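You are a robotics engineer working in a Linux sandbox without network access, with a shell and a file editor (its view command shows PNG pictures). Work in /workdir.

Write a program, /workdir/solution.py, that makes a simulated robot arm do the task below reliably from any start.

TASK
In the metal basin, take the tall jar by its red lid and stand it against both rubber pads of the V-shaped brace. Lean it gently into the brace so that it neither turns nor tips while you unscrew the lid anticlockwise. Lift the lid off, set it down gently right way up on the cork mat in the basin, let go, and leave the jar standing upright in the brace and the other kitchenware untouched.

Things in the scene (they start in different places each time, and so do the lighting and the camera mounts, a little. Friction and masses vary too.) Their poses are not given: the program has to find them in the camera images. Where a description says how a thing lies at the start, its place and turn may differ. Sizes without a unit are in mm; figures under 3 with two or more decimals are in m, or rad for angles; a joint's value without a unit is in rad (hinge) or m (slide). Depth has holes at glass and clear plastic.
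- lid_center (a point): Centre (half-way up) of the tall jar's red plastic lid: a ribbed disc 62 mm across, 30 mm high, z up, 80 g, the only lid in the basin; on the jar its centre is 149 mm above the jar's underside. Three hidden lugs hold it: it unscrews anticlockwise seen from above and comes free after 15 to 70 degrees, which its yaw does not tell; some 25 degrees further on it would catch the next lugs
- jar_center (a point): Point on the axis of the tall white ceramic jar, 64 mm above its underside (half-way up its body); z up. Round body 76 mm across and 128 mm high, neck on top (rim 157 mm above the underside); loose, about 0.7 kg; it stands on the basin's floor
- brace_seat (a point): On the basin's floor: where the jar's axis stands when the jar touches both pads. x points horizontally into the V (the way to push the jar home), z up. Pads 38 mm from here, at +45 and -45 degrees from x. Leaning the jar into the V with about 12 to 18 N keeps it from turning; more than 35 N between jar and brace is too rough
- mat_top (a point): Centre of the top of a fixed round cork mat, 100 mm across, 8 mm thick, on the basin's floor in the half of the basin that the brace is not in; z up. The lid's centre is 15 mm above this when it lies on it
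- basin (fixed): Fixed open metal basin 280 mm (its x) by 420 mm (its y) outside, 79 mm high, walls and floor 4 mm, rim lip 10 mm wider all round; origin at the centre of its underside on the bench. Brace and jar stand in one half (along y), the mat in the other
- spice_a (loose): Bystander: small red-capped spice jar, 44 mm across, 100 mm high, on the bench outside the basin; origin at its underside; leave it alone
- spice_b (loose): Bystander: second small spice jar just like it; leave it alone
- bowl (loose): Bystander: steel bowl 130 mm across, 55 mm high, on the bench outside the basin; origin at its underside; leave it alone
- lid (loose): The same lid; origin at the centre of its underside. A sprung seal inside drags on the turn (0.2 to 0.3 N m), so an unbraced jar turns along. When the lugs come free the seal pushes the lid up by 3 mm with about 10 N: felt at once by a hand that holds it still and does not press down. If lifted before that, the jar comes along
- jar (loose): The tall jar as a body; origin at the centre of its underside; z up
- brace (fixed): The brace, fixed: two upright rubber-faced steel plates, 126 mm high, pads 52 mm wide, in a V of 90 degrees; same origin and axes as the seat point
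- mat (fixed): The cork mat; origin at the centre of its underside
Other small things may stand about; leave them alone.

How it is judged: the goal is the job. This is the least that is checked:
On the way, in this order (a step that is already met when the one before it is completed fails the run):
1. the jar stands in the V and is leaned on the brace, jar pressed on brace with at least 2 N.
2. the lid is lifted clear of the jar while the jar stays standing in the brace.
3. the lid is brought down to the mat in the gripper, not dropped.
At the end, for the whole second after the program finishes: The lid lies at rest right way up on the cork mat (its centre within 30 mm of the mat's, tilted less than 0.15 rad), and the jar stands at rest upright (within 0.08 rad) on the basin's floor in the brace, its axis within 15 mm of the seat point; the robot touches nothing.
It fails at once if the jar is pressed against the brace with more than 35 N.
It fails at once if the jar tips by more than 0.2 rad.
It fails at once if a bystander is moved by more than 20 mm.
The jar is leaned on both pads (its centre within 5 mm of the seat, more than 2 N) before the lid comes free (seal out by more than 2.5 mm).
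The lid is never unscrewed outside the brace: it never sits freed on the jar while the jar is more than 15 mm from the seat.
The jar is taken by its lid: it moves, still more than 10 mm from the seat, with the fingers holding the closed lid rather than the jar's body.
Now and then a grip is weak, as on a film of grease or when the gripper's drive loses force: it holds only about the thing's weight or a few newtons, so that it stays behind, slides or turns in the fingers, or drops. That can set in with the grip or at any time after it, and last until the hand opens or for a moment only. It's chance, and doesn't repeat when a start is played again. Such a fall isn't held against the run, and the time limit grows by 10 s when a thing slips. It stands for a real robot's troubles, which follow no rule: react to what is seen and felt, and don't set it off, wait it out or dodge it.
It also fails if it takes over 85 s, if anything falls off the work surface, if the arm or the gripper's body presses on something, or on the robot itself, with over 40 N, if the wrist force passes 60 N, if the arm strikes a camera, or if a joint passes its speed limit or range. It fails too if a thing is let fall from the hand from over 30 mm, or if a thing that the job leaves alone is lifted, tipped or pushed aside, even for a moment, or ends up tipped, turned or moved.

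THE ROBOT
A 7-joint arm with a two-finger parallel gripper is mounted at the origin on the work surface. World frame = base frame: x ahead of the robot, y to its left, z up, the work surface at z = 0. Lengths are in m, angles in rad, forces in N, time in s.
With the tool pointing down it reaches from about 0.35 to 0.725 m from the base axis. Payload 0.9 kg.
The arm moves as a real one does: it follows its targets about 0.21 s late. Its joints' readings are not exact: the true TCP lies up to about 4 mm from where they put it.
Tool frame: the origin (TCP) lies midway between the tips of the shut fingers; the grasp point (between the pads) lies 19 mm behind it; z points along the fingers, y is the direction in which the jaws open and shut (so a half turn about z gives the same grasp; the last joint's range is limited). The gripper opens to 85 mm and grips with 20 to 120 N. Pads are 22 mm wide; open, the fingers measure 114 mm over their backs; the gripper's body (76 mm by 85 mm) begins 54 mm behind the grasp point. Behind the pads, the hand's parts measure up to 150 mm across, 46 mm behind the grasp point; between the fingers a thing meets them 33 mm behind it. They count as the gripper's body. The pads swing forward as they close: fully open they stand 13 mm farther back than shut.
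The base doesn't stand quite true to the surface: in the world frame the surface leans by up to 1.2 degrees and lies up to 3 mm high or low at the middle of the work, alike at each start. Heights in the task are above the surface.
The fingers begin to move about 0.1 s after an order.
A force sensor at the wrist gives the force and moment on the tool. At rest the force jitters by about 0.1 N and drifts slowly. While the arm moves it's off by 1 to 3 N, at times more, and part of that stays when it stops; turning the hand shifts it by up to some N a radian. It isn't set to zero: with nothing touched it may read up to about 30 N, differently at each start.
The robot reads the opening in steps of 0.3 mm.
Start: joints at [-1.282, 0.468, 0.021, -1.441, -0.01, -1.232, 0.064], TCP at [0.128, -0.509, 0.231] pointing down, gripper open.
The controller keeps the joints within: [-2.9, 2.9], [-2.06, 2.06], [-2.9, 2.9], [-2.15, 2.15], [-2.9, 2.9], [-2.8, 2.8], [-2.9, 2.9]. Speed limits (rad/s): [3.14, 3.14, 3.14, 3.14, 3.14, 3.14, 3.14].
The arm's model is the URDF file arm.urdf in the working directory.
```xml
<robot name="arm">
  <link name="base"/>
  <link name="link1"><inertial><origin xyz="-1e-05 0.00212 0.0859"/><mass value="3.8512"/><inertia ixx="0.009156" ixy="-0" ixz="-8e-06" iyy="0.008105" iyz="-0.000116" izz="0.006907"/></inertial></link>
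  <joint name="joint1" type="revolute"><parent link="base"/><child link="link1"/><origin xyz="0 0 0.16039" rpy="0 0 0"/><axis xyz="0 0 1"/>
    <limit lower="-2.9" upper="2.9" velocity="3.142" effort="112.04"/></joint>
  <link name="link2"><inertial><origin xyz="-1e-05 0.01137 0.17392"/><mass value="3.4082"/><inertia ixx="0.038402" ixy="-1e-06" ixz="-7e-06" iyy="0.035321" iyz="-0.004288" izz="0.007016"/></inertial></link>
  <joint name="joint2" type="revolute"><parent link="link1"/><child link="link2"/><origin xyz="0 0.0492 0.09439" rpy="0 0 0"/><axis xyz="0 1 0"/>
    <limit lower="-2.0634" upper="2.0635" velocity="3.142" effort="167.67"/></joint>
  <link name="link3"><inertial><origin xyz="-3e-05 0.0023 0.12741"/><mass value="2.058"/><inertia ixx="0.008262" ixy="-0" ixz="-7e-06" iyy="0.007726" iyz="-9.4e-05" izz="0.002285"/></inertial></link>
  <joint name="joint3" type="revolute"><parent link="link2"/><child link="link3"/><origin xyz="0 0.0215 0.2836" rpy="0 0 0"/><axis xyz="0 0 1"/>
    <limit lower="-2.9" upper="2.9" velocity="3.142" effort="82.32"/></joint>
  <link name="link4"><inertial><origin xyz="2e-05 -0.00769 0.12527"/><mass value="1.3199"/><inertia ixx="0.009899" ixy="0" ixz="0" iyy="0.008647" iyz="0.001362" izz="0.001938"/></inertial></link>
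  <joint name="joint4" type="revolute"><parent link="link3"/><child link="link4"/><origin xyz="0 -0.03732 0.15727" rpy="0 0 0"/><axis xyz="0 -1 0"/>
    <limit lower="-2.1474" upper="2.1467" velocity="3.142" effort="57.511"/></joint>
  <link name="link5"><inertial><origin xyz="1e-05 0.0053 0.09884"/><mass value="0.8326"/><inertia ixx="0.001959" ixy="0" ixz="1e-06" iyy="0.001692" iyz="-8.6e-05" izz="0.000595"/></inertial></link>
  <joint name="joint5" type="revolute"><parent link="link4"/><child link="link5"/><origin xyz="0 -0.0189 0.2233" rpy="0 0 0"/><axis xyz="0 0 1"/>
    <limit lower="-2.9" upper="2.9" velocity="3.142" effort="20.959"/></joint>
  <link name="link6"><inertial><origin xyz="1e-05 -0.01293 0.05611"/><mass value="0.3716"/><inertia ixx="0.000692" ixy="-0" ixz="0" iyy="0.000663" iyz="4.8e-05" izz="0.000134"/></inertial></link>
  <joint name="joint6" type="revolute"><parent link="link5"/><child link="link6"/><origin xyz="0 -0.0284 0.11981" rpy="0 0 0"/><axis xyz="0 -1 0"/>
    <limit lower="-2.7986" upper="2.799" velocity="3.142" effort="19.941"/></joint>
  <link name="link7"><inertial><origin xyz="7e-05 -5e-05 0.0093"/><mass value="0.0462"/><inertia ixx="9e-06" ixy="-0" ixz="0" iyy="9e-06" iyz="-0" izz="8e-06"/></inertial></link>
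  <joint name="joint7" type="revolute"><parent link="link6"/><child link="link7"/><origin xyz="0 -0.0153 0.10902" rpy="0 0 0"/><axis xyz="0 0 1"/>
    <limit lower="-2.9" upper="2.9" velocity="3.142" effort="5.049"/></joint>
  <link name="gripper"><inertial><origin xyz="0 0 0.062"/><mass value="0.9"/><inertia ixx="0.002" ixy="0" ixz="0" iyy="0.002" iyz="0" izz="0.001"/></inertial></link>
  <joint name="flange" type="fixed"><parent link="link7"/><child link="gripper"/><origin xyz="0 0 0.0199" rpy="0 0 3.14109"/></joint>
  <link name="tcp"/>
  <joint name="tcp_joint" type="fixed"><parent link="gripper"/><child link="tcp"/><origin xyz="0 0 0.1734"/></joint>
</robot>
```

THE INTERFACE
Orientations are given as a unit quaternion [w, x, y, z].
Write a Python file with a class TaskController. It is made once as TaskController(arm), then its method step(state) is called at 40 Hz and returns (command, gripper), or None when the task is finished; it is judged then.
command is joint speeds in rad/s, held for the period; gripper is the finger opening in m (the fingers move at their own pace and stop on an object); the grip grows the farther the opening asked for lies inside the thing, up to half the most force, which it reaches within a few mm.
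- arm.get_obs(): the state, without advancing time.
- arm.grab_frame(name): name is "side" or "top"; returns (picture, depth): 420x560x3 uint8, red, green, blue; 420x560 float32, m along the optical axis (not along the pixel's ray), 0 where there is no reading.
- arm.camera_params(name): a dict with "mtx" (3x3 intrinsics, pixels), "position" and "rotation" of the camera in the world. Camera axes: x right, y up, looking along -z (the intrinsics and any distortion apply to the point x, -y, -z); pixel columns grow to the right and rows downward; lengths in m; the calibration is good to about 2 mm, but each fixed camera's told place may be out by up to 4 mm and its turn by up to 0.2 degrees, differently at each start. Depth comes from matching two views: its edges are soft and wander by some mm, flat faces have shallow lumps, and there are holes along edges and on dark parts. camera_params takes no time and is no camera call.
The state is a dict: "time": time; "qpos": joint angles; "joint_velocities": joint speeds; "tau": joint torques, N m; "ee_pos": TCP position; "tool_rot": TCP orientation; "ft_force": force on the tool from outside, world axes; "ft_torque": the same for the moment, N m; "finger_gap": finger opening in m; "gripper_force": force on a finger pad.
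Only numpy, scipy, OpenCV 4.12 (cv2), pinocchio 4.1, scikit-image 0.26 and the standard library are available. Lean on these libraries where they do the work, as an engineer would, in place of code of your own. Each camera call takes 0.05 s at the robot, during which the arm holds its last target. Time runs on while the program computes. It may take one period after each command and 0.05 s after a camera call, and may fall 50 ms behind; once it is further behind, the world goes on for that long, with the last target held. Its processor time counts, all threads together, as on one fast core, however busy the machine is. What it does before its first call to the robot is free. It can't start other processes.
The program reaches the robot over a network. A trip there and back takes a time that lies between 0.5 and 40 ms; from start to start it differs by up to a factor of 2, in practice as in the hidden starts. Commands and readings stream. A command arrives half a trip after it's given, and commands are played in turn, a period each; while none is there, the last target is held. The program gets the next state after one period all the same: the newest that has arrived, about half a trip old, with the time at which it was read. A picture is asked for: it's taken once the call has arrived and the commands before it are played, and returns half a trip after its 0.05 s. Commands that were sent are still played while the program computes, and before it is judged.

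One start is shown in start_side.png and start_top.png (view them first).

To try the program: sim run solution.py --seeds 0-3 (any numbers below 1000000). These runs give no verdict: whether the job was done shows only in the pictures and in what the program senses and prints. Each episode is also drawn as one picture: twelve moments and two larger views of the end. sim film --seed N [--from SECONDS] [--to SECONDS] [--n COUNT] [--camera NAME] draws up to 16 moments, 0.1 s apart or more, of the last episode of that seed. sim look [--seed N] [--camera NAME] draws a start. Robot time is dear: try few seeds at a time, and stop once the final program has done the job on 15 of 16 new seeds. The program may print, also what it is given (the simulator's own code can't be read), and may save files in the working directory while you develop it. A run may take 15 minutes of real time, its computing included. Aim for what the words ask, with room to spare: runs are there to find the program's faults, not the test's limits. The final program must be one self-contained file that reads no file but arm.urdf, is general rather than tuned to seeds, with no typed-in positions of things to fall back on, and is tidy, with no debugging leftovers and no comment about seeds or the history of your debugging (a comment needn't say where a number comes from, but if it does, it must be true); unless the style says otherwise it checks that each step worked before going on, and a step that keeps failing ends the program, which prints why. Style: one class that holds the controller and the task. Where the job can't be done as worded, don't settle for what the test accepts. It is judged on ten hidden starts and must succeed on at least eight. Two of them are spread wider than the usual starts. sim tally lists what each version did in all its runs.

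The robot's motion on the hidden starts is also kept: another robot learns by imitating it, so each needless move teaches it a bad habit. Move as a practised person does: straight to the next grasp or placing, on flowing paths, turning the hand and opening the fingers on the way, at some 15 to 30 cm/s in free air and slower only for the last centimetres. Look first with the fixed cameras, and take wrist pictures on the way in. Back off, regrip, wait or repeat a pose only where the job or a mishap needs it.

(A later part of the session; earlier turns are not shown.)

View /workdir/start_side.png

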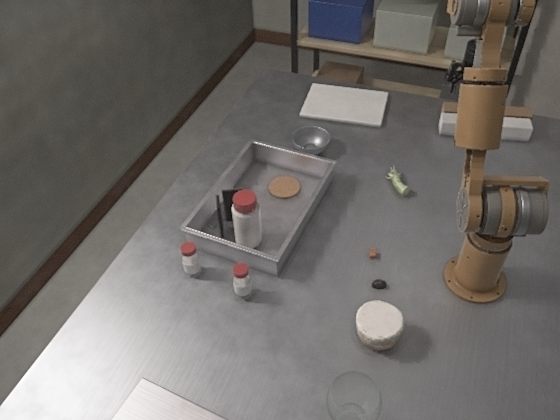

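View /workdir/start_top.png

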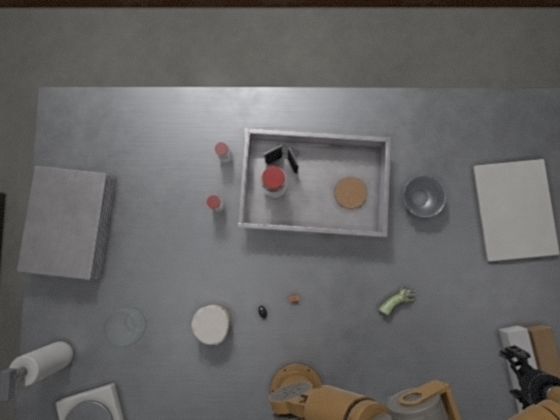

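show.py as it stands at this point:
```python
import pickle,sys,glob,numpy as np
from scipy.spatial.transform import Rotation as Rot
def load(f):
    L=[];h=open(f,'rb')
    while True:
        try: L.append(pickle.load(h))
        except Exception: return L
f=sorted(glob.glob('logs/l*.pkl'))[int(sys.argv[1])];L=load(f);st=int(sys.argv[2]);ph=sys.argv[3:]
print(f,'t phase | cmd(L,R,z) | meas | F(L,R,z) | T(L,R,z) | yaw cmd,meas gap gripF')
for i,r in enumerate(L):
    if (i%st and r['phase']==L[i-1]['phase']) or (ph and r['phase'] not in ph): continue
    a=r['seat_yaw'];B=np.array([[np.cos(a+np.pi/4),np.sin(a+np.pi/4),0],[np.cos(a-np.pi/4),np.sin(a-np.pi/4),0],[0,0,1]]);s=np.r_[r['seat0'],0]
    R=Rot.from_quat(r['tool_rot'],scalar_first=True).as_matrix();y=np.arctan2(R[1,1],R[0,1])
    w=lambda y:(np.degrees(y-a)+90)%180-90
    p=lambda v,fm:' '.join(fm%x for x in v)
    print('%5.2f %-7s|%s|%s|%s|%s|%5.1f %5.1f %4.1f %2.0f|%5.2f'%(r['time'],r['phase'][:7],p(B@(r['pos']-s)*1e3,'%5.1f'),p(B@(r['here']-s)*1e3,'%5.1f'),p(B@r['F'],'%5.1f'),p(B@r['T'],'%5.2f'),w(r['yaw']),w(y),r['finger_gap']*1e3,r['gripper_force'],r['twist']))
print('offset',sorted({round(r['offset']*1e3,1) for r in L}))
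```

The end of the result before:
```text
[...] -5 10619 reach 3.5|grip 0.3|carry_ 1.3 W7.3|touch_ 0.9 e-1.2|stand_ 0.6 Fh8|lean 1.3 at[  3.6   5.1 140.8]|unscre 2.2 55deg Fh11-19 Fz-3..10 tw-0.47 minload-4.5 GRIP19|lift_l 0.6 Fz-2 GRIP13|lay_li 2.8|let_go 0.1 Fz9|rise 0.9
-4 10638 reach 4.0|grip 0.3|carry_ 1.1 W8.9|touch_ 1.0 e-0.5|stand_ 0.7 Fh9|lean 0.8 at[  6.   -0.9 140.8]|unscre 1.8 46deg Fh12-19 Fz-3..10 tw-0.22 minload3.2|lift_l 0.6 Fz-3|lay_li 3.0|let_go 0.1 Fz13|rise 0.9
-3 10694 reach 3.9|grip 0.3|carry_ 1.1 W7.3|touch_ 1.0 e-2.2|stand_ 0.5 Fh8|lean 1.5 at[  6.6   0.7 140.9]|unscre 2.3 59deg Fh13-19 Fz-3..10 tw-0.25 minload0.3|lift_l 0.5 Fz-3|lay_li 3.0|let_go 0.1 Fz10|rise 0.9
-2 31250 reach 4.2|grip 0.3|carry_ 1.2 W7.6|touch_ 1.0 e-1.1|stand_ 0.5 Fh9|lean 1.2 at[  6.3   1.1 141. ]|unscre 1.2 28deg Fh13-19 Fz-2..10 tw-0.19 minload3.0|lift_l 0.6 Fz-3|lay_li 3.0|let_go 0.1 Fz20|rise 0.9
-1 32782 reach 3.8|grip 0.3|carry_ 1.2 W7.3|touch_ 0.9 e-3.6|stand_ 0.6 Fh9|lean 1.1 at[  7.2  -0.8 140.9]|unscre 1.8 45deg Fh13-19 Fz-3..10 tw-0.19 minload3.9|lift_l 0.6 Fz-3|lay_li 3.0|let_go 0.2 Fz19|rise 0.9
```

```bash
cd /workdir; python show.py -6 2 grip carry_jar let_go | head -100; python show.py -5 2 lean unscrew lift_lid | tail -n +14; python show.py -2 1 lay_lid let_go | tail -22
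```

```text
logs/l1799213910533.pkl t phase | cmd(L,R,z) | meas | F(L,R,z) | T(L,R,z) | yaw cmd,meas gap gripF
 4.09 grip   |-27.1 -57.8 139.0|-26.4 -57.7 141.8| -1.6  13.0  -2.3|-0.74 -0.18 -0.48|-23.8 -23.9 85.1  0|-0.47
 4.14 grip   |-27.1 -57.8 139.0|-26.4 -57.7 141.2| -2.1  13.0  -2.7|-0.74 -0.19 -0.48|-23.8 -23.8 85.1  0|-0.48
 4.19 grip   |-27.1 -57.8 139.0|-26.4 -57.7 140.8| -1.9  13.0  -2.2|-0.74 -0.20 -0.49|-23.8 -23.8 85.1  0|-0.48
 4.24 grip   |-27.1 -57.8 139.0|-26.4 -57.7 140.5|  0.4   0.2  -0.2|-0.00 -0.01 -0.00|-23.8 -23.8 82.5  0|-0.00
 4.29 grip   |-27.1 -57.8 139.0|-26.4 -57.7 140.3| -0.1   0.1   0.0|-0.00 -0.01 -0.01|-23.8 -23.8 76.3  0|-0.00
 4.34 grip   |-27.1 -57.8 139.0|-26.5 -57.7 140.1|  0.2   0.0   0.4| 0.00 -0.01 -0.00|-23.8 -23.8 69.4  0|-0.00
 4.39 grip   |-27.1 -57.8 139.0|-26.5 -57.9 140.0| -3.3  -5.7   7.8| 0.64 -0.39 -0.03|-23.8 -23.8 62.3  8|-0.01
 4.42 carry_j|-27.1 -57.8 146.4|-26.3 -57.8 140.4| -1.8  -1.4  15.8| 0.25 -0.40  0.01|-23.8 -23.8 61.0 63|-0.00
 4.44 carry_j|-27.1 -57.8 146.4|-26.3 -57.8 140.4| -2.7  -2.3  16.1| 0.37 -0.45  0.00|-23.8 -23.8 61.0 63|-0.01
 4.49 carry_j|-27.1 -57.8 146.4|-26.2 -57.8 140.4| -2.8  -1.9  18.0| 0.32 -0.48  0.00|-23.8 -23.8 61.0 63| 0.00
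 4.54 carry_j|-27.1 -57.8 146.4|-26.3 -57.8 140.4| -1.0  -1.1  12.0| 0.21 -0.15  0.00|-23.8 -23.8 61.0 63| 0.00
 4.59 carry_j|-27.1 -57.8 146.4|-26.4 -57.8 140.5|  1.2   0.2   2.0|-0.08  0.21 -0.01|-23.8 -23.8 60.6 65|-0.01
 4.64 carry_j|-27.1 -57.8 146.4|-27.2 -57.9 140.5|  2.3  -0.3  -0.7|-0.08  0.27  0.00|-23.8 -23.8 60.6 64|-0.00
 4.69 carry_j|-27.1 -57.8 146.4|-28.5 -57.9 140.8|  0.2  -0.1  -0.9|-0.05  0.01 -0.03|-23.8 -23.8 61.9 11|-0.02
 4.74 carry_j|-27.1 -57.8 146.4|-28.7 -58.0 141.7|  0.2  -1.0  -0.1| 0.03 -0.03  0.02|-23.8 -23.8 61.9  5| 0.00
 4.79 carry_j|-27.1 -57.8 146.4|-28.3 -57.9 142.9| -1.0  -0.7  -0.9| 0.11 -0.06  0.02|-23.8 -23.8 61.9  4| 0.02
 4.84 carry_j|-27.1 -57.8 146.4|-27.9 -57.9 143.9| -0.8  -1.6  -0.6| 0.16 -0.07  0.02|-23.8 -23.8 61.9  5| 0.02
 4.89 carry_j|-27.1 -57.8 146.4|-27.6 -57.9 144.7| -0.7  -1.8  -1.3| 0.18 -0.11  0.00|-23.8 -23.8 61.9  6| 0.01
 4.94 carry_j|-27.1 -57.8 146.4|-27.4 -57.9 145.3| -0.9  -1.7  -0.7| 0.20 -0.11  0.01|-23.8 -23.8 61.9  6| 0.01
 4.99 carry_j|-27.1 -57.8 146.4|-27.3 -57.8 145.8| -1.0  -1.5  -0.8| 0.22 -0.11  0.01|-23.8 -23.8 61.9  6| 0.01
 5.04 carry_j|-27.1 -57.8 146.4|-27.2 -57.8 146.1| -0.0  -1.8  -0.8| 0.23 -0.09  0.03|-23.8 -23.8 61.9  6| 0.02
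 5.09 carry_j|-27.1 -57.8 146.4|-27.1 -57.8 146.3| -0.3  -1.8  -0.5| 0.23 -0.10  0.01|-23.8 -23.8 61.9  6| 0.02
 5.14 carry_j|-27.1 -57.8 146.4|-27.0 -57.8 146.5| -0.1  -1.5  -0.4| 0.23 -0.10  0.02|-23.8 -23.8 61.9  6| 0.01
 5.19 carry_j|-27.1 -57.8 146.4|-26.9 -57.8 146.6| -0.3  -1.4  -0.4| 0.23 -0.10  0.02|-23.8 -23.8 61.9  6| 0.02
 5.22 let_go |-26.9 -57.8 146.7|-26.9 -57.8 146.7| -0.4  -1.3  -0.2| 0.22 -0.10  0.02|-23.8 -23.8 61.9  6| 0.02
 5.24 let_go |-26.9 -57.8 146.7|-26.8 -57.8 146.7| -0.6  -1.3  -0.3| 0.22 -0.10  0.02|-23.8 -23.8 61.9  6| 0.02
 5.29 let_go |-26.9 -57.8 146.7|-26.8 -57.8 146.8| -0.5  -1.4  -0.6| 0.22 -0.10  0.02|-23.8 -23.8 61.9  6| 0.02
 5.34 let_go |-26.9 -57.8 146.7|-26.7 -57.8 146.9| -0.3  -1.5  -0.8| 0.22 -0.10  0.01|-23.8 -23.8 61.9  6| 0.02
 5.97 grip   |-26.3 -57.8 139.0|-25.2 -57.7 141.4| -0.3  -0.2   0.1| 0.02  0.02  0.01|-23.5 -23.5 85.1  0| 0.01
 5.99 grip   |-26.3 -57.8 139.0|-25.3 -57.7 141.1|  0.2  -0.1   0.3| 0.02  0.02  0.01|-23.5 -23.5 85.1  0| 0.01
 6.04 grip   |-26.3 -57.8 139.0|-25.4 -57.7 140.7|  0.6   0.1  -0.2| 0.03  0.02  0.02|-23.5 -23.5 85.1  0| 0.02
 6.09 grip   |-26.3 -57.8 139.0|-25.5 -57.7 140.4|  0.2  -0.1  -0.2|-0.01 -0.00 -0.00|-23.5 -23.5 85.1  0|-0.00
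 6.14 grip   |-26.3 -57.8 139.0|-25.5 -57.7 140.2|  0.1  -0.2  -0.2|-0.01 -0.01 -0.01|-23.5 -23.5 79.5  0|-0.00
 6.19 grip   |-26.3 -57.8 139.0|-25.6 -57.7 140.1| -0.2   0.2  -0.1|-0.01 -0.02 -0.01|-23.5 -23.5 72.7  0|-0.01
 6.24 grip   |-26.3 -57.8 139.0|-25.6 -57.7 140.0| -0.2  -0.1  -0.2|-0.01 -0.01 -0.00|-23.5 -23.5 65.9  0|-0.01
 6.29 carry_j|-26.3 -57.8 146.2|-25.4 -57.9 140.2| -0.9  -0.8  10.9| 0.08 -0.18 -0.03|-23.5 -23.5 60.6 64|-0.01
 6.34 carry_j|-26.3 -57.8 146.2|-25.5 -57.9 140.2| -1.4  -1.8  15.0| 0.28 -0.30 -0.01|-23.5 -23.5 60.6 64|-0.02
 6.39 carry_j|-26.3 -57.8 146.2|-25.5 -58.0 140.2| -2.5  -2.6  15.3| 0.36 -0.41 -0.02|-23.5 -23.5 60.6 65|-0.02
 6.44 carry_j|-26.3 -57.8 146.2|-25.6 -58.0 140.2|  0.5  -1.7   6.5| 0.10  0.15 -0.01|-23.5 -23.5 60.6 64|-0.02
 6.49 carry_j|-26.3 -57.8 146.2|-25.9 -58.0 140.3|  1.8   0.0   0.3|-0.09  0.37  0.02|-23.5 -23.5 60.6 64| 0.01
 6.54 carry_j|-26.3 -57.8 146.2|-26.9 -58.0 140.3|  0.9  -0.0  -3.4|-0.08  0.15  0.02|-23.5 -23.5 61.3 30| 0.02
 6.59 carry_j|-26.3 -57.8 146.2|-27.8 -58.1 140.8|  0.0  -0.1  -2.1|-0.15  0.09 -0.01|-23.5 -23.5 61.6 23| 0.01
 6.64 carry_j|-26.3 -57.8 146.2|-27.8 -58.1 141.8|  0.3   0.2  -1.7|-0.15 -0.00 -0.01|-23.5 -23.5 61.6 21|-0.01
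 6.69 carry_j|-26.3 -57.8 146.2|-27.6 -58.1 142.9| -0.5  -0.7  -1.2|-0.02 -0.06 -0.00|-23.5 -23.5 61.6 20|-0.01
 6.74 carry_j|-26.3 -57.8 146.2|-27.3 -58.0 143.9| -1.4   0.1  -1.3| 0.04 -0.11 -0.01|-23.5 -23.5 61.6 20|-0.01
 6.79 carry_j|-26.3 -57.8 146.2|-27.0 -58.0 144.7| -1.1  -0.3  -1.9| 0.08 -0.11 -0.01|-23.5 -23.5 61.6 19|-0.01
 6.84 carry_j|-26.3 -57.8 146.2|-26.7 -58.0 145.2| -0.7  -0.4  -2.2| 0.11 -0.14 -0.01|-23.5 -23.5 61.6 19|-0.01
 6.89 carry_j|-26.3 -57.8 146.2|-26.5 -58.0 145.6| -0.9  -1.0  -2.0| 0.14 -0.15 -0.01|-23.5 -23.5 61.6 18|-0.01
 6.94 carry_j|-26.3 -57.8 146.2|-26.4 -57.9 145.9| -0.8  -1.1  -2.1| 0.14 -0.14 -0.01|-23.5 -23.5 61.6 18|-0.01
 6.99 carry_j|-26.3 -57.8 146.2|-26.2 -57.9 146.2| -0.8  -1.1  -1.9| 0.14 -0.16 -0.01|-23.5 -23.5 61.6 18|-0.01
 7.04 carry_j|-26.3 -57.8 146.2|-26.2 -57.9 146.3| -0.8  -0.9  -1.8| 0.14 -0.16 -0.01|-23.5 -23.5 61.6 18|-0.01
 7.09 let_go |-26.1 -57.9 146.4|-26.1 -57.9 146.4| -1.3  -0.8  -1.7| 0.13 -0.17 -0.01|-23.5 -23.5 61.6 18|-0.01
 7.14 let_go |-26.1 -57.9 146.4|-26.0 -57.9 146.5| -1.2  -0.8  -1.9| 0.13 -0.17 -0.01|-23.5 -23.5 61.6 18|-0.01
 7.19 let_go |-26.1 -57.9 146.4|-26.0 -57.9 146.6| -1.1  -0.7  -1.9| 0.12 -0.17 -0.02|-23.5 -23.5 61.6 20|-0.01
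 7.24 let_go |-26.1 -57.9 146.4|-25.8 -57.9 146.7| -0.4   0.1   0.1|-0.01 -0.04 -0.02|-23.5 -23.5 63.9  0|-0.02
 7.82 grip   |-25.4 -57.9 139.0|-24.4 -57.8 141.6| -0.6  -0.1  -0.7| 0.01 -0.04 -0.00|-23.5 -23.5 85.1  0|-0.01
 7.84 grip   |-25.4 -57.9 139.0|-24.5 -57.8 141.3| -0.6   0.2  -0.5|-0.01 -0.04 -0.02|-23.5 -23.5 85.1  0|-0.01
 7.89 grip   |-25.4 -57.9 139.0|-24.6 -57.9 140.8| -0.0   0.0  -0.3|-0.00 -0.03 -0.02|-23.5 -23.5 85.1  0|-0.02
 7.94 grip   |-25.4 -57.9 139.0|-24.7 -57.9 140.5|  0.2  -0.1   0.2|-0.01 -0.00  0.00|-23.5 -23.5 85.1  0|-0.00
 7.99 grip   |-25.4 -57.9 139.0|-24.7 -57.9 140.3|  0.2  -0.2   0.2| 0.01  0.02  0.01|-23.5 -23.5 79.5  0| 0.01
 8.04 grip   |-25.4 -57.9 139.0|-24.8 -57.9 140.1|  0.3  -0.4   0.3|-0.00  0.02  0.00|-23.5 -23.5 72.7  0| 0.01
 8.09 grip   |-25.4 -57.9 139.0|-24.8 -57.9 140.0|  0.2  -0.1   0.5| 0.00  0.02  0.01|-23.5 -23.5 65.9  0| 0.00
 8.14 carry_j|-25.4 -57.9 146.2|-24.6 -57.9 140.2|  0.2  -1.0  11.1| 0.21 -0.12  0.00|-23.5 -23.5 60.6 64| 0.00
 8.19 carry_j|-25.4 -57.9 146.2|-24.6 -57.9 140.2| -0.2  -2.3  14.5| 0.32 -0.19 -0.00|-23.5 -23.5 60.6 64|-0.00
 8.24 carry_j|-25.4 -57.9 146.2|-24.6 -57.9 140.2| -1.6  -3.0  14.7| 0.41 -0.31 -0.01|-23.5 -23.5 60.6 64|-0.01
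 8.29 carry_j|-25.4 -57.9 146.2|-24.8 -57.9 140.2|  0.9  -1.7   6.6| 0.11  0.19  0.00|-23.5 -23.5 60.6 64|-0.01
 8.34 carry_j|-25.4 -57.9 146.2|-25.0 -57.9 140.3|  2.2  -0.3   0.4|-0.20  0.48  0.04|-23.5 -23.5 60.6 65| 0.02
 8.39 carry_j|-25.4 -57.9 146.2|-26.0 -58.0 140.4|  1.3   0.6  -3.6|-0.22  0.38  0.03|-23.5 -23.5 60.6 65| 0.04
 8.44 carry_j|-25.4 -57.7 146.2|-27.1 -58.1 140.6|  0.4  -0.5  -6.0| 0.05  0.10  0.02|-23.5 -23.5 60.6 66| 0.03
 8.49 carry_j|-25.3 -56.0 146.2|-28.0 -58.1 141.0| -0.3  -0.2  -6.7|-0.02 -0.05  0.03|-23.5 -23.5 60.6 66| 0.02
 8.54 carry_j|-24.9 -52.6 146.2|-27.8 -58.1 141.8|  0.4  -0.7  -6.4| 0.01  0.03  0.02|-23.5 -23.5 60.6 66| 0.02
 8.59 carry_j|-24.4 -48.6 146.2|-27.1 -58.0 142.9|  0.9  -1.1  -6.4| 0.01  0.07  0.02|-23.5 -23.5 60.6 66| 0.02
 8.64 carry_j|-23.7 -44.7 146.2|-26.3 -57.8 144.0|  0.7  -1.3  -6.1| 0.10  0.07  0.01|-23.5 -23.5 60.6 66| 0.01
 8.69 carry_j|-22.9 -40.8 146.2|-25.6 -56.7 144.8|  0.7   0.0  -6.8| 0.08  0.07  0.01|-23.5 -23.4 60.6 66| 0.01
 8.74 carry_j|-21.9 -36.9 146.2|-25.1 -54.5 145.7|  1.3  -0.0  -6.3| 0.09  0.03  0.01|-23.5 -23.4 60.6 66| 0.01
 8.79 carry_j|-20.8 -33.1 146.2|-24.4 -51.5 146.7|  1.3  -0.2  -5.9| 0.06  0.02  0.01|-23.5 -23.4 60.6 66| 0.01
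 8.84 carry_j|-19.6 -29.3 146.2|-23.5 -48.0 147.9|  0.6  -0.7  -5.8| 0.02  0.03  0.01|-23.5 -23.4 60.6 66| 0.01
 8.89 carry_j|-18.1 -25.6 146.2|-22.5 -44.3 148.9|  0.4  -0.4  -5.1| 0.00  0.04 -0.01|-23.5 -23.5 60.6 66|-0.00
 8.94 carry_j|-16.5 -22.0 146.2|-21.5 -40.4 149.1|  0.8  -0.7  -4.8| 0.01  0.05  0.00|-23.5 -23.5 60.6 66|-0.00
 8.99 carry_j|-14.6 -18.4 146.2|-20.6 -36.6 148.9| -0.7   0.1  -5.7| 0.01  0.03  0.01|-23.5 -23.5 60.6 66| 0.00
 9.04 carry_j|-12.6 -15.0 146.2|-19.6 -32.8 148.4| -0.0  -0.9  -5.9| 0.02  0.03  0.02|-23.5 -23.5 60.6 66| 0.01
 9.09 carry_j|-10.4 -11.7 146.2|-18.5 -29.1 147.9| -0.8  -0.4  -5.5|-0.00  0.02  0.02|-23.5 -23.5 60.6 66| 0.02
 9.14 carry_j| -8.0  -8.5 146.2|-17.0 -25.4 147.6| -0.2  -0.2  -5.2|-0.02  0.03  0.01|-23.5 -23.5 60.6 66| 0.02
 9.19 carry_j| -5.5  -5.6 146.2|-15.4 -21.8 147.3| -0.2   0.0  -6.0|-0.02  0.04  0.00|-23.5 -23.6 60.6 66| 0.00
 9.24 carry_j| -3.9  -3.9 146.2|-13.5 -18.4 147.2| -0.6  -0.0  -5.2|-0.03  0.05  0.01|-23.5 -23.6 60.6 66| 0.01
17.97 let_go |-116.3 159.6  14.0|-116.3 159.6  14.0| -2.9  -3.6  11.4| 0.38 -0.29  0.09| 42.7  42.7 60.6 69| 0.09
17.99 let_go |-116.3 159.6  14.0|-116.3 159.6  14.0| -3.3  -4.2  14.3| 0.47 -0.35  0.09| 42.7  42.7 60.6 69| 0.09
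18.04 let_go |-116.3 159.6  14.0|-116.3 159.6  13.9| -4.2  -5.2  18.6| 0.62 -0.46  0.09| 42.7  42.7 60.6 70| 0.09
18.09 let_go |-116.3 159.6  14.0|-116.3 159.6  13.9| -4.3  -5.0  18.5| 0.61 -0.45  0.09| 42.7  42.7 60.6 70| 0.09
offset [0.0, np.float64(7.5)]
 7.27 lean   |  6.4   5.6 140.0|  3.3   4.8 140.6| -5.7  -6.9   1.1| 1.08 -1.01 -0.00|-30.0 -30.1 60.6 67|-0.00
 7.32 lean   |  6.7   5.8 140.1|  3.4   4.8 140.6| -6.1  -7.7   1.5| 1.18 -1.10  0.01|-30.0 -30.1 60.6 67|-0.00
 7.37 lean   |  7.0   5.8 140.2|  3.4   4.9 140.6| -6.8  -8.0   1.5| 1.28 -1.19  0.00|-30.0 -30.1 60.6 67|-0.00
 7.42 lean   |  7.2   5.9 140.3|  3.4   4.9 140.7| -7.0  -8.7   1.5| 1.38 -1.27  0.00|-30.0 -30.1 60.6 68|-0.01
 7.47 lean   |  7.4   5.9 140.5|  3.4   5.0 140.7| -7.7  -8.9   1.4| 1.48 -1.34  0.01|-30.0 -30.1 60.6 68|-0.01
 7.52 lean   |  7.6   6.0 140.6|  3.5   5.0 140.7| -8.1  -9.4   1.3| 1.56 -1.42 -0.00|-30.0 -30.1 60.6 68|-0.01
 7.57 lean   |  7.8   6.0 140.7|  3.5   5.0 140.7| -8.6  -9.7   1.2| 1.64 -1.47 -0.01|-30.0 -30.1 60.6 68|-0.02
 7.62 lean   |  7.9   6.0 140.8|  3.5   5.0 140.7| -8.6 -10.0   1.1| 1.68 -1.51 -0.01|-30.0 -30.1 60.6 68|-0.02
 7.67 lean   |  8.0   5.9 140.9|  3.5   5.1 140.7| -8.6 -10.3   1.1| 1.72 -1.55 -0.02|-30.0 -30.1 60.6 68|-0.02
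 7.72 lean   |  8.2   5.9 141.0|  3.5   5.1 140.8| -8.8 -10.6   1.2| 1.77 -1.58 -0.01|-30.0 -30.1 60.6 68|-0.02
 7.77 lean   |  8.3   5.8 141.1|  3.5   5.1 140.8| -8.8 -10.6   0.9| 1.78 -1.59 -0.01|-30.0 -30.2 60.6 67|-0.02
 7.82 lean   |  8.5   5.8 141.2|  3.5   5.1 140.8| -8.9 -10.8   0.5| 1.81 -1.61  0.00|-30.0 -30.2 60.6 67|-0.01
 7.87 lean   |  8.6   5.7 141.3|  3.5   5.1 140.8| -9.0 -11.0   0.5| 1.81 -1.62  0.01|-30.0 -30.2 60.6 67|-0.01
 7.92 lean   |  8.7   5.6 141.3|  3.5   5.1 140.8| -9.1 -10.9   0.0| 1.83 -1.62  0.01|-30.0 -30.2 60.6 67|-0.00
 7.97 lean   |  8.8   5.6 141.4|  3.6   5.1 140.8| -9.4 -10.5  -0.1| 1.77 -1.70  0.02|-30.0 -30.2 60.6 67| 0.01
 8.02 unscrew|  8.9   5.5 141.5|  3.6   5.1 140.8| -9.9 -10.1  -0.4| 1.68 -1.78  0.03|-29.3 -30.2 60.6 67| 0.01
 8.07 unscrew|  9.0   5.5 141.5|  3.6   5.1 140.8|-10.3  -9.8  -0.7| 1.65 -1.81  0.03|-27.9 -30.2 60.6 67| 0.02
 8.12 unscrew|  9.1   5.5 141.6|  3.6   5.1 140.8|-10.5  -9.7  -0.8| 1.61 -1.86  0.02|-26.4 -30.2 60.6 67| 0.02
 8.17 unscrew|  9.1   5.5 141.7|  3.6   5.1 140.9|-10.2  -9.2  -1.0| 1.56 -1.85 -0.19|-25.0 -29.9 60.6 67|-0.10
 8.22 unscrew|  9.2   5.5 141.7|  3.6   5.2 140.9|-10.1  -9.3  -1.5| 1.60 -1.83 -0.23|-23.6 -29.3 60.6 67|-0.23
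 8.27 unscrew|  9.3   5.5 141.7|  3.7   5.1 140.9| -9.7  -9.5  -2.4| 1.61 -1.81 -0.25|-22.1 -28.4 60.6 67|-0.25
 8.32 unscrew|  9.3   5.5 141.7|  3.7   5.1 140.9|-10.2  -9.4  -1.6| 1.62 -1.83 -0.26|-20.7 -27.3 60.6 67|-0.27
 8.37 unscrew|  9.4   5.5 141.7|  3.7   5.1 140.9|-11.4  -9.4  -1.4| 1.58 -1.90 -0.26|-19.3 -26.2 60.6 67|-0.27
 8.42 unscrew|  9.4   5.5 141.8|  3.7   5.0 140.9|-10.2 -10.3  -1.6| 1.61 -1.91 -0.28|-17.8 -24.9 60.6 67|-0.28
 8.47 unscrew|  9.4   5.4 141.8|  3.8   5.0 140.9|-10.9 -10.0  -1.8| 1.62 -1.95 -0.28|-16.4 -23.6 60.6 67|-0.29
 8.52 unscrew|  9.5   5.4 141.8|  3.8   5.0 140.9|-10.9 -10.1  -1.2| 1.64 -1.95 -0.30|-15.0 -22.2 60.6 67|-0.30
 8.57 unscrew|  9.5   5.4 141.8|  3.8   4.9 140.9|-10.5 -10.4  -1.4| 1.63 -1.96 -0.29|-13.5 -20.8 60.6 67|-0.30
 8.62 unscrew|  9.6   5.4 141.9|  3.8   4.9 140.9|-11.1  -9.8  -1.7| 1.61 -1.96 -0.31|-12.1 -19.4 60.6 67|-0.31
 8.67 unscrew|  9.6   5.4 141.9|  3.8   4.9 140.9|-11.0  -9.4  -1.5| 1.60 -1.98 -0.31|-10.7 -18.0 60.6 67|-0.32
 8.72 unscrew|  9.6   5.4 141.9|  3.9   4.9 140.9|-11.2  -9.4  -0.8| 1.60 -1.97 -0.34| -9.2 -16.6 60.6 67|-0.33
 8.77 unscrew|  9.6   5.3 142.0|  3.9   4.9 140.9|-11.1  -9.7  -1.3| 1.60 -1.98 -0.36| -7.8 -15.2 60.6 67|-0.35
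 8.82 unscrew|  9.6   5.3 142.0|  4.0   4.8 141.0|-11.4  -9.6  -1.9| 1.64 -1.98 -0.38| -6.4 -13.7 60.6 67|-0.37
 8.87 unscrew|  9.6   5.3 142.0|  4.0   4.8 141.0|-11.1  -9.3  -1.5| 1.63 -1.98 -0.39| -4.9 -12.3 60.6 67|-0.39
 8.92 unscrew|  9.7   5.3 142.0|  4.0   4.8 141.0|-11.3  -9.9  -1.8| 1.62 -1.99 -0.42| -3.5 -10.9 60.6 67|-0.41
 8.97 unscrew|  9.7   5.3 142.0|  4.0   4.7 141.0|-10.3  -9.8  -2.2| 1.64 -1.99 -0.45| -2.1  -9.5 60.6 67|-0.45
 9.02 unscrew|  9.7   5.3 142.0|  4.0   4.7 141.0|-10.0 -10.3  -1.2| 1.63 -2.01 -0.46| -0.6  -8.0 60.6 67|-0.47
 9.07 unscrew|  9.8   5.3 142.0|  4.0   4.7 141.0|-10.8  -9.5  -1.8| 1.62 -2.04 -0.46|  0.8  -6.6 60.6 67|-0.47
 9.12 unscrew|  9.8   5.2 142.0|  4.0   4.7 141.0|-11.4 -10.2  -2.4| 1.60 -2.05 -0.47|  2.2  -5.2 60.6 67|-0.47
 9.17 unscrew|  9.8   5.2 142.0|  4.0   4.7 141.0|-12.0 -10.0  -1.4| 1.61 -2.09 -0.45|  3.7  -3.7 60.6 67|-0.47
 9.22 unscrew|  9.8   5.2 142.1|  4.0   4.7 141.0|-11.9  -8.4  -1.9| 1.59 -2.09 -0.46|  5.1  -2.3 60.6 67|-0.47
 9.27 unscrew|  9.8   5.3 142.1|  4.0   4.7 141.0|-11.7  -9.0  -2.7| 1.58 -2.10 -0.47|  6.5  -0.9 60.6 67|-0.48
 9.32 unscrew|  9.8   5.3 142.0|  4.0   4.7 141.1|-10.8  -8.8  -1.5| 1.58 -2.10 -0.48|  8.0   0.6 60.6 67|-0.48
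 9.37 unscrew|  9.8   5.3 142.0|  4.0   4.7 141.1|-10.6  -8.8  -2.2| 1.57 -2.10 -0.49|  9.4   2.0 60.6 67|-0.49
 9.42 unscrew|  9.9   5.4 142.0|  4.1   4.7 141.1|-10.6  -9.0  -2.5| 1.58 -2.09 -0.51| 10.8   3.4 60.6 67|-0.50
 9.47 unscrew|  9.9   5.4 142.0|  4.1   4.7 141.1|-11.5 -10.0  -1.7| 1.61 -2.10 -0.51| 12.3   4.9 60.6 67|-0.52
 9.52 unscrew|  9.9   5.3 142.0|  4.1   4.7 141.2|-11.8 -10.2  -1.6| 1.67 -2.11 -0.55| 13.7   6.3 60.6 67|-0.55
 9.57 unscrew|  9.9   5.3 142.1|  4.1   4.7 141.2|-11.2 -10.6  -1.1| 1.71 -2.13 -0.59| 15.1   7.7 60.6 67|-0.58
 9.62 unscrew|  9.9   5.2 142.1|  4.1   4.6 141.3|-12.0 -10.5   0.0| 1.72 -2.19 -0.60| 16.6   9.2 60.6 67|-0.60
 9.67 unscrew|  9.9   5.2 142.2|  4.1   4.6 141.4|-11.6 -10.6  -0.6| 1.73 -2.22 -0.62| 18.0  10.6 60.6 67|-0.61
 9.72 unscrew|  9.9   5.1 142.3|  4.1   4.6 141.5|-12.4 -10.9  -0.4| 1.75 -2.23 -0.63| 19.4  12.0 60.6 68|-0.63
 9.77 unscrew|  9.8   5.1 142.4|  4.1   4.6 141.6|-12.7 -10.7   1.3| 1.80 -2.27 -0.63| 20.9  13.5 60.6 68|-0.64
 9.82 unscrew|  9.8   5.0 142.6|  4.1   4.6 141.7|-12.5 -11.7   2.9| 1.90 -2.29 -0.62| 22.3  14.9 60.6 68|-0.64
 9.87 unscrew|  9.7   4.9 142.9|  4.1   4.6 141.9|-12.6 -12.6   4.0| 2.00 -2.35 -0.61| 23.6  16.3 60.6 68|-0.63
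 9.92 unscrew|  9.7   4.7 143.2|  4.0   4.7 142.3|-13.2 -14.3  10.1| 2.27 -2.45 -0.53| 25.0  17.8 60.6 68|-0.60
 9.97 unscrew|  9.6   4.5 143.8|  4.0   4.7 142.6|-13.5 -14.0   9.0| 2.37 -2.49 -0.59| 26.1  19.2 60.6 68|-0.57
10.02 unscrew|  9.5   4.2 144.4|  4.1   4.7 142.7|-13.1 -13.9  10.5| 2.35 -2.51 -0.60| 26.1  20.6 60.6 69|-0.61
10.07 unscrew|  9.4   4.2 144.9|  3.7   5.3 142.9|-11.3  -7.1   7.5| 1.10 -2.03 -0.52| 26.1  22.0 60.6 69|-0.56
10.12 unscrew|  9.4   4.3 145.3|  3.7   5.6 142.8|-10.6  -5.5   1.2| 0.95 -2.01 -0.51| 26.1  23.1 61.6 29|-0.52
10.17 unscrew|  9.5   4.5 145.5|  3.7   5.6 142.9|-10.0  -5.1   0.8| 0.88 -1.99 -0.52| 26.1  23.9 61.6 19|-0.52
10.19 lift_li|  9.3   4.5 145.5|  3.7   5.6 142.9|-10.1  -5.1   0.3| 0.86 -1.94 -0.54| 26.1  24.2 61.6 18|-0.53
10.22 lift_li|  8.8   4.5 145.7|  3.8   5.6 142.9| -9.9  -4.7   0.9| 0.84 -1.91 -0.53| 26.1  24.5 61.6 18|-0.53
10.27 lift_li|  7.7   4.7 146.0|  3.8   5.6 142.9| -9.4  -4.9   0.4| 0.82 -1.85 -0.54| 26.1  24.9 61.6 17|-0.54
10.32 lift_li|  6.5   4.8 146.3|  3.8   5.6 142.9| -9.7  -4.7   0.4| 0.79 -1.84 -0.54| 26.1  25.1 61.6 17|-0.54
10.37 lift_li|  5.4   4.9 146.7|  3.8   5.6 142.9| -9.6  -4.9   0.1| 0.78 -1.81 -0.54| 26.1  25.3 61.6 17|-0.54
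10.42 lift_li|  4.3   5.0 147.0|  3.8   5.6 143.0|-10.0  -4.5  -1.2| 0.68 -1.81 -0.52| 26.1  25.5 61.6 17|-0.53
10.47 lift_li|  3.1   5.1 147.3|  3.8   5.7 143.6| -9.5  -4.3  -0.9| 0.65 -1.87 -0.54| 26.1  25.6 61.6 17|-0.53
10.52 lift_li|  2.5   5.0 148.5|  3.8   5.6 144.2| -7.9  -3.7  -1.0| 0.57 -1.63 -0.54| 26.1  25.7 61.6 16|-0.54
10.57 lift_li|  2.2   4.8 150.5|  3.7   5.8 144.9| -6.7  -2.8  -0.6| 0.50 -1.34 -0.52| 26.1  25.8 61.6 15|-0.53
10.62 lift_li|  1.8   4.7 152.5|  3.5   6.1 145.6| -5.1  -2.1  -0.4| 0.39 -1.03 -0.52| 26.1  25.9 61.6 13|-0.52
10.67 lift_li|  1.6   4.6 154.5|  3.3   6.4 146.6| -3.9  -1.1  -1.9| 0.20 -0.71 -0.48| 26.1  25.9 60.6 67|-0.50
10.72 lift_li|  1.4   4.5 156.5|  3.2   6.7 147.9| -2.2  -0.4  -1.9| 0.17 -0.48 -0.48| 26.1  26.0 60.6 67|-0.48
10.77 lift_li|  1.3   4.5 158.5|  3.1   6.8 149.5| -2.9  -1.6  -1.9| 0.24 -0.48 -0.47| 26.1  26.0 60.6 67|-0.48
10.82 lift_li|  1.2   4.4 160.5|  3.1   6.9 151.4| -1.2  -0.9  -1.6| 0.20 -0.34 -0.48| 26.1  26.0 60.6 67|-0.48
offset [np.float64(-1.2), 0.0]
12.93 lay_lid|-205.6  94.6  13.8|-205.2  95.2  17.9|  0.5  -0.8  -0.3| 0.01  0.01 -0.06| -1.0  -1.0 60.6 67|-0.06
12.96 lay_lid|-205.6  94.6  13.5|-205.2  95.2  17.5|  0.5  -0.7  -0.2| 0.00  0.01 -0.06| -1.0  -1.0 60.6 67|-0.06
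12.98 lay_lid|-205.6  94.6  13.2|-205.2  95.2  17.1|  0.7  -0.5  -0.3|-0.00  0.02 -0.06| -1.0  -1.0 60.6 67|-0.06
13.01 lay_lid|-205.6  94.6  12.9|-205.2  95.2  16.7|  0.5  -0.1  -0.6|-0.00  0.01 -0.06| -1.0  -1.0 60.6 67|-0.06
13.03 lay_lid|-205.6  94.6  12.6|-205.2  95.2  16.4|  0.5  -0.3  -0.5|-0.00  0.02 -0.06| -1.0  -1.0 60.6 67|-0.06
13.06 lay_lid|-205.6  94.6  12.3|-205.2  95.2  16.0|  0.1  -0.2  -0.3|-0.01  0.02 -0.06| -1.0  -1.0 60.6 67|-0.06
13.08 lay_lid|-205.6  94.6  12.0|-205.2  95.2  15.7|  0.4  -0.1  -0.2|-0.00  0.02 -0.06| -1.0  -1.0 60.6 67|-0.06
13.11 lay_lid|-205.6  94.6  11.7|-205.2  95.2  15.4|  0.2  -0.3   0.0|-0.00  0.02 -0.06| -1.0  -1.0 60.6 67|-0.06
13.13 lay_lid|-205.6  94.6  11.4|-205.2  95.2  15.0|  0.1  -0.4  -0.1|-0.00  0.01 -0.06| -1.0  -1.0 60.6 67|-0.06
13.16 lay_lid|-205.6  94.6  11.1|-205.2  95.1  14.7|  0.3  -0.3  -0.6|-0.01  0.02 -0.06| -1.0  -1.0 60.6 67|-0.06
13.18 lay_lid|-205.6  94.6  10.8|-205.2  95.1  14.4|  0.6  -0.2  -0.5|-0.01  0.01 -0.06| -1.0  -1.0 60.6 67|-0.06
13.21 lay_lid|-205.6  94.6  10.5|-205.2  95.1  14.1|  0.3  -0.1   0.0|-0.02  0.03 -0.06| -1.0  -1.0 60.6 67|-0.06
13.23 lay_lid|-205.6  94.6  10.2|-205.2  95.2  13.9| -0.3  -2.9  10.2| 0.30  0.04 -0.05| -1.0  -1.0 60.6 68|-0.06
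13.26 lay_lid|-205.6  94.6   9.9|-205.2  95.2  13.9| -0.1  -3.1  12.6| 0.35  0.09 -0.05| -1.0  -1.0 60.6 69|-0.05
13.28 let_go |-206.0  95.9  13.9|-206.0  95.9  13.9| -0.6  -3.8  13.4| 0.49  0.02 -0.04| -1.0  -1.0 60.6 69|-0.05
13.31 let_go |-206.0  95.9  13.9|-206.0  95.9  13.8| -1.1  -4.5  15.1| 0.59 -0.02 -0.04| -1.0  -1.0 60.6 69|-0.04
13.33 let_go |-206.0  95.9  13.9|-206.0  95.9  13.8| -1.6  -5.3  18.2| 0.74 -0.08 -0.04| -1.0  -1.0 61.0 69|-0.04
13.36 let_go |-206.0  95.9  13.9|-206.0  95.9  13.8| -1.6  -5.9  20.2| 0.80 -0.09 -0.04| -1.0  -1.0 61.0 69|-0.04
13.38 let_go |-206.0  95.9  13.9|-206.0  95.9  13.8| -1.6  -5.9  19.9| 0.79 -0.09 -0.04| -1.0  -1.0 61.0 69|-0.04
13.41 let_go |-206.0  95.9  13.9|-206.0  95.9  13.8| -1.6  -5.8  20.0| 0.79 -0.09 -0.04| -1.0  -1.0 61.0 69|-0.04
13.43 let_go |-206.0  95.9  13.9|-205.9  96.0  13.5| -0.2  -0.3  -0.8| 0.04 -0.01 -0.06| -1.0  -1.0 63.2  0|-0.05
offset [np.float64(-1.1), 0.0]
```

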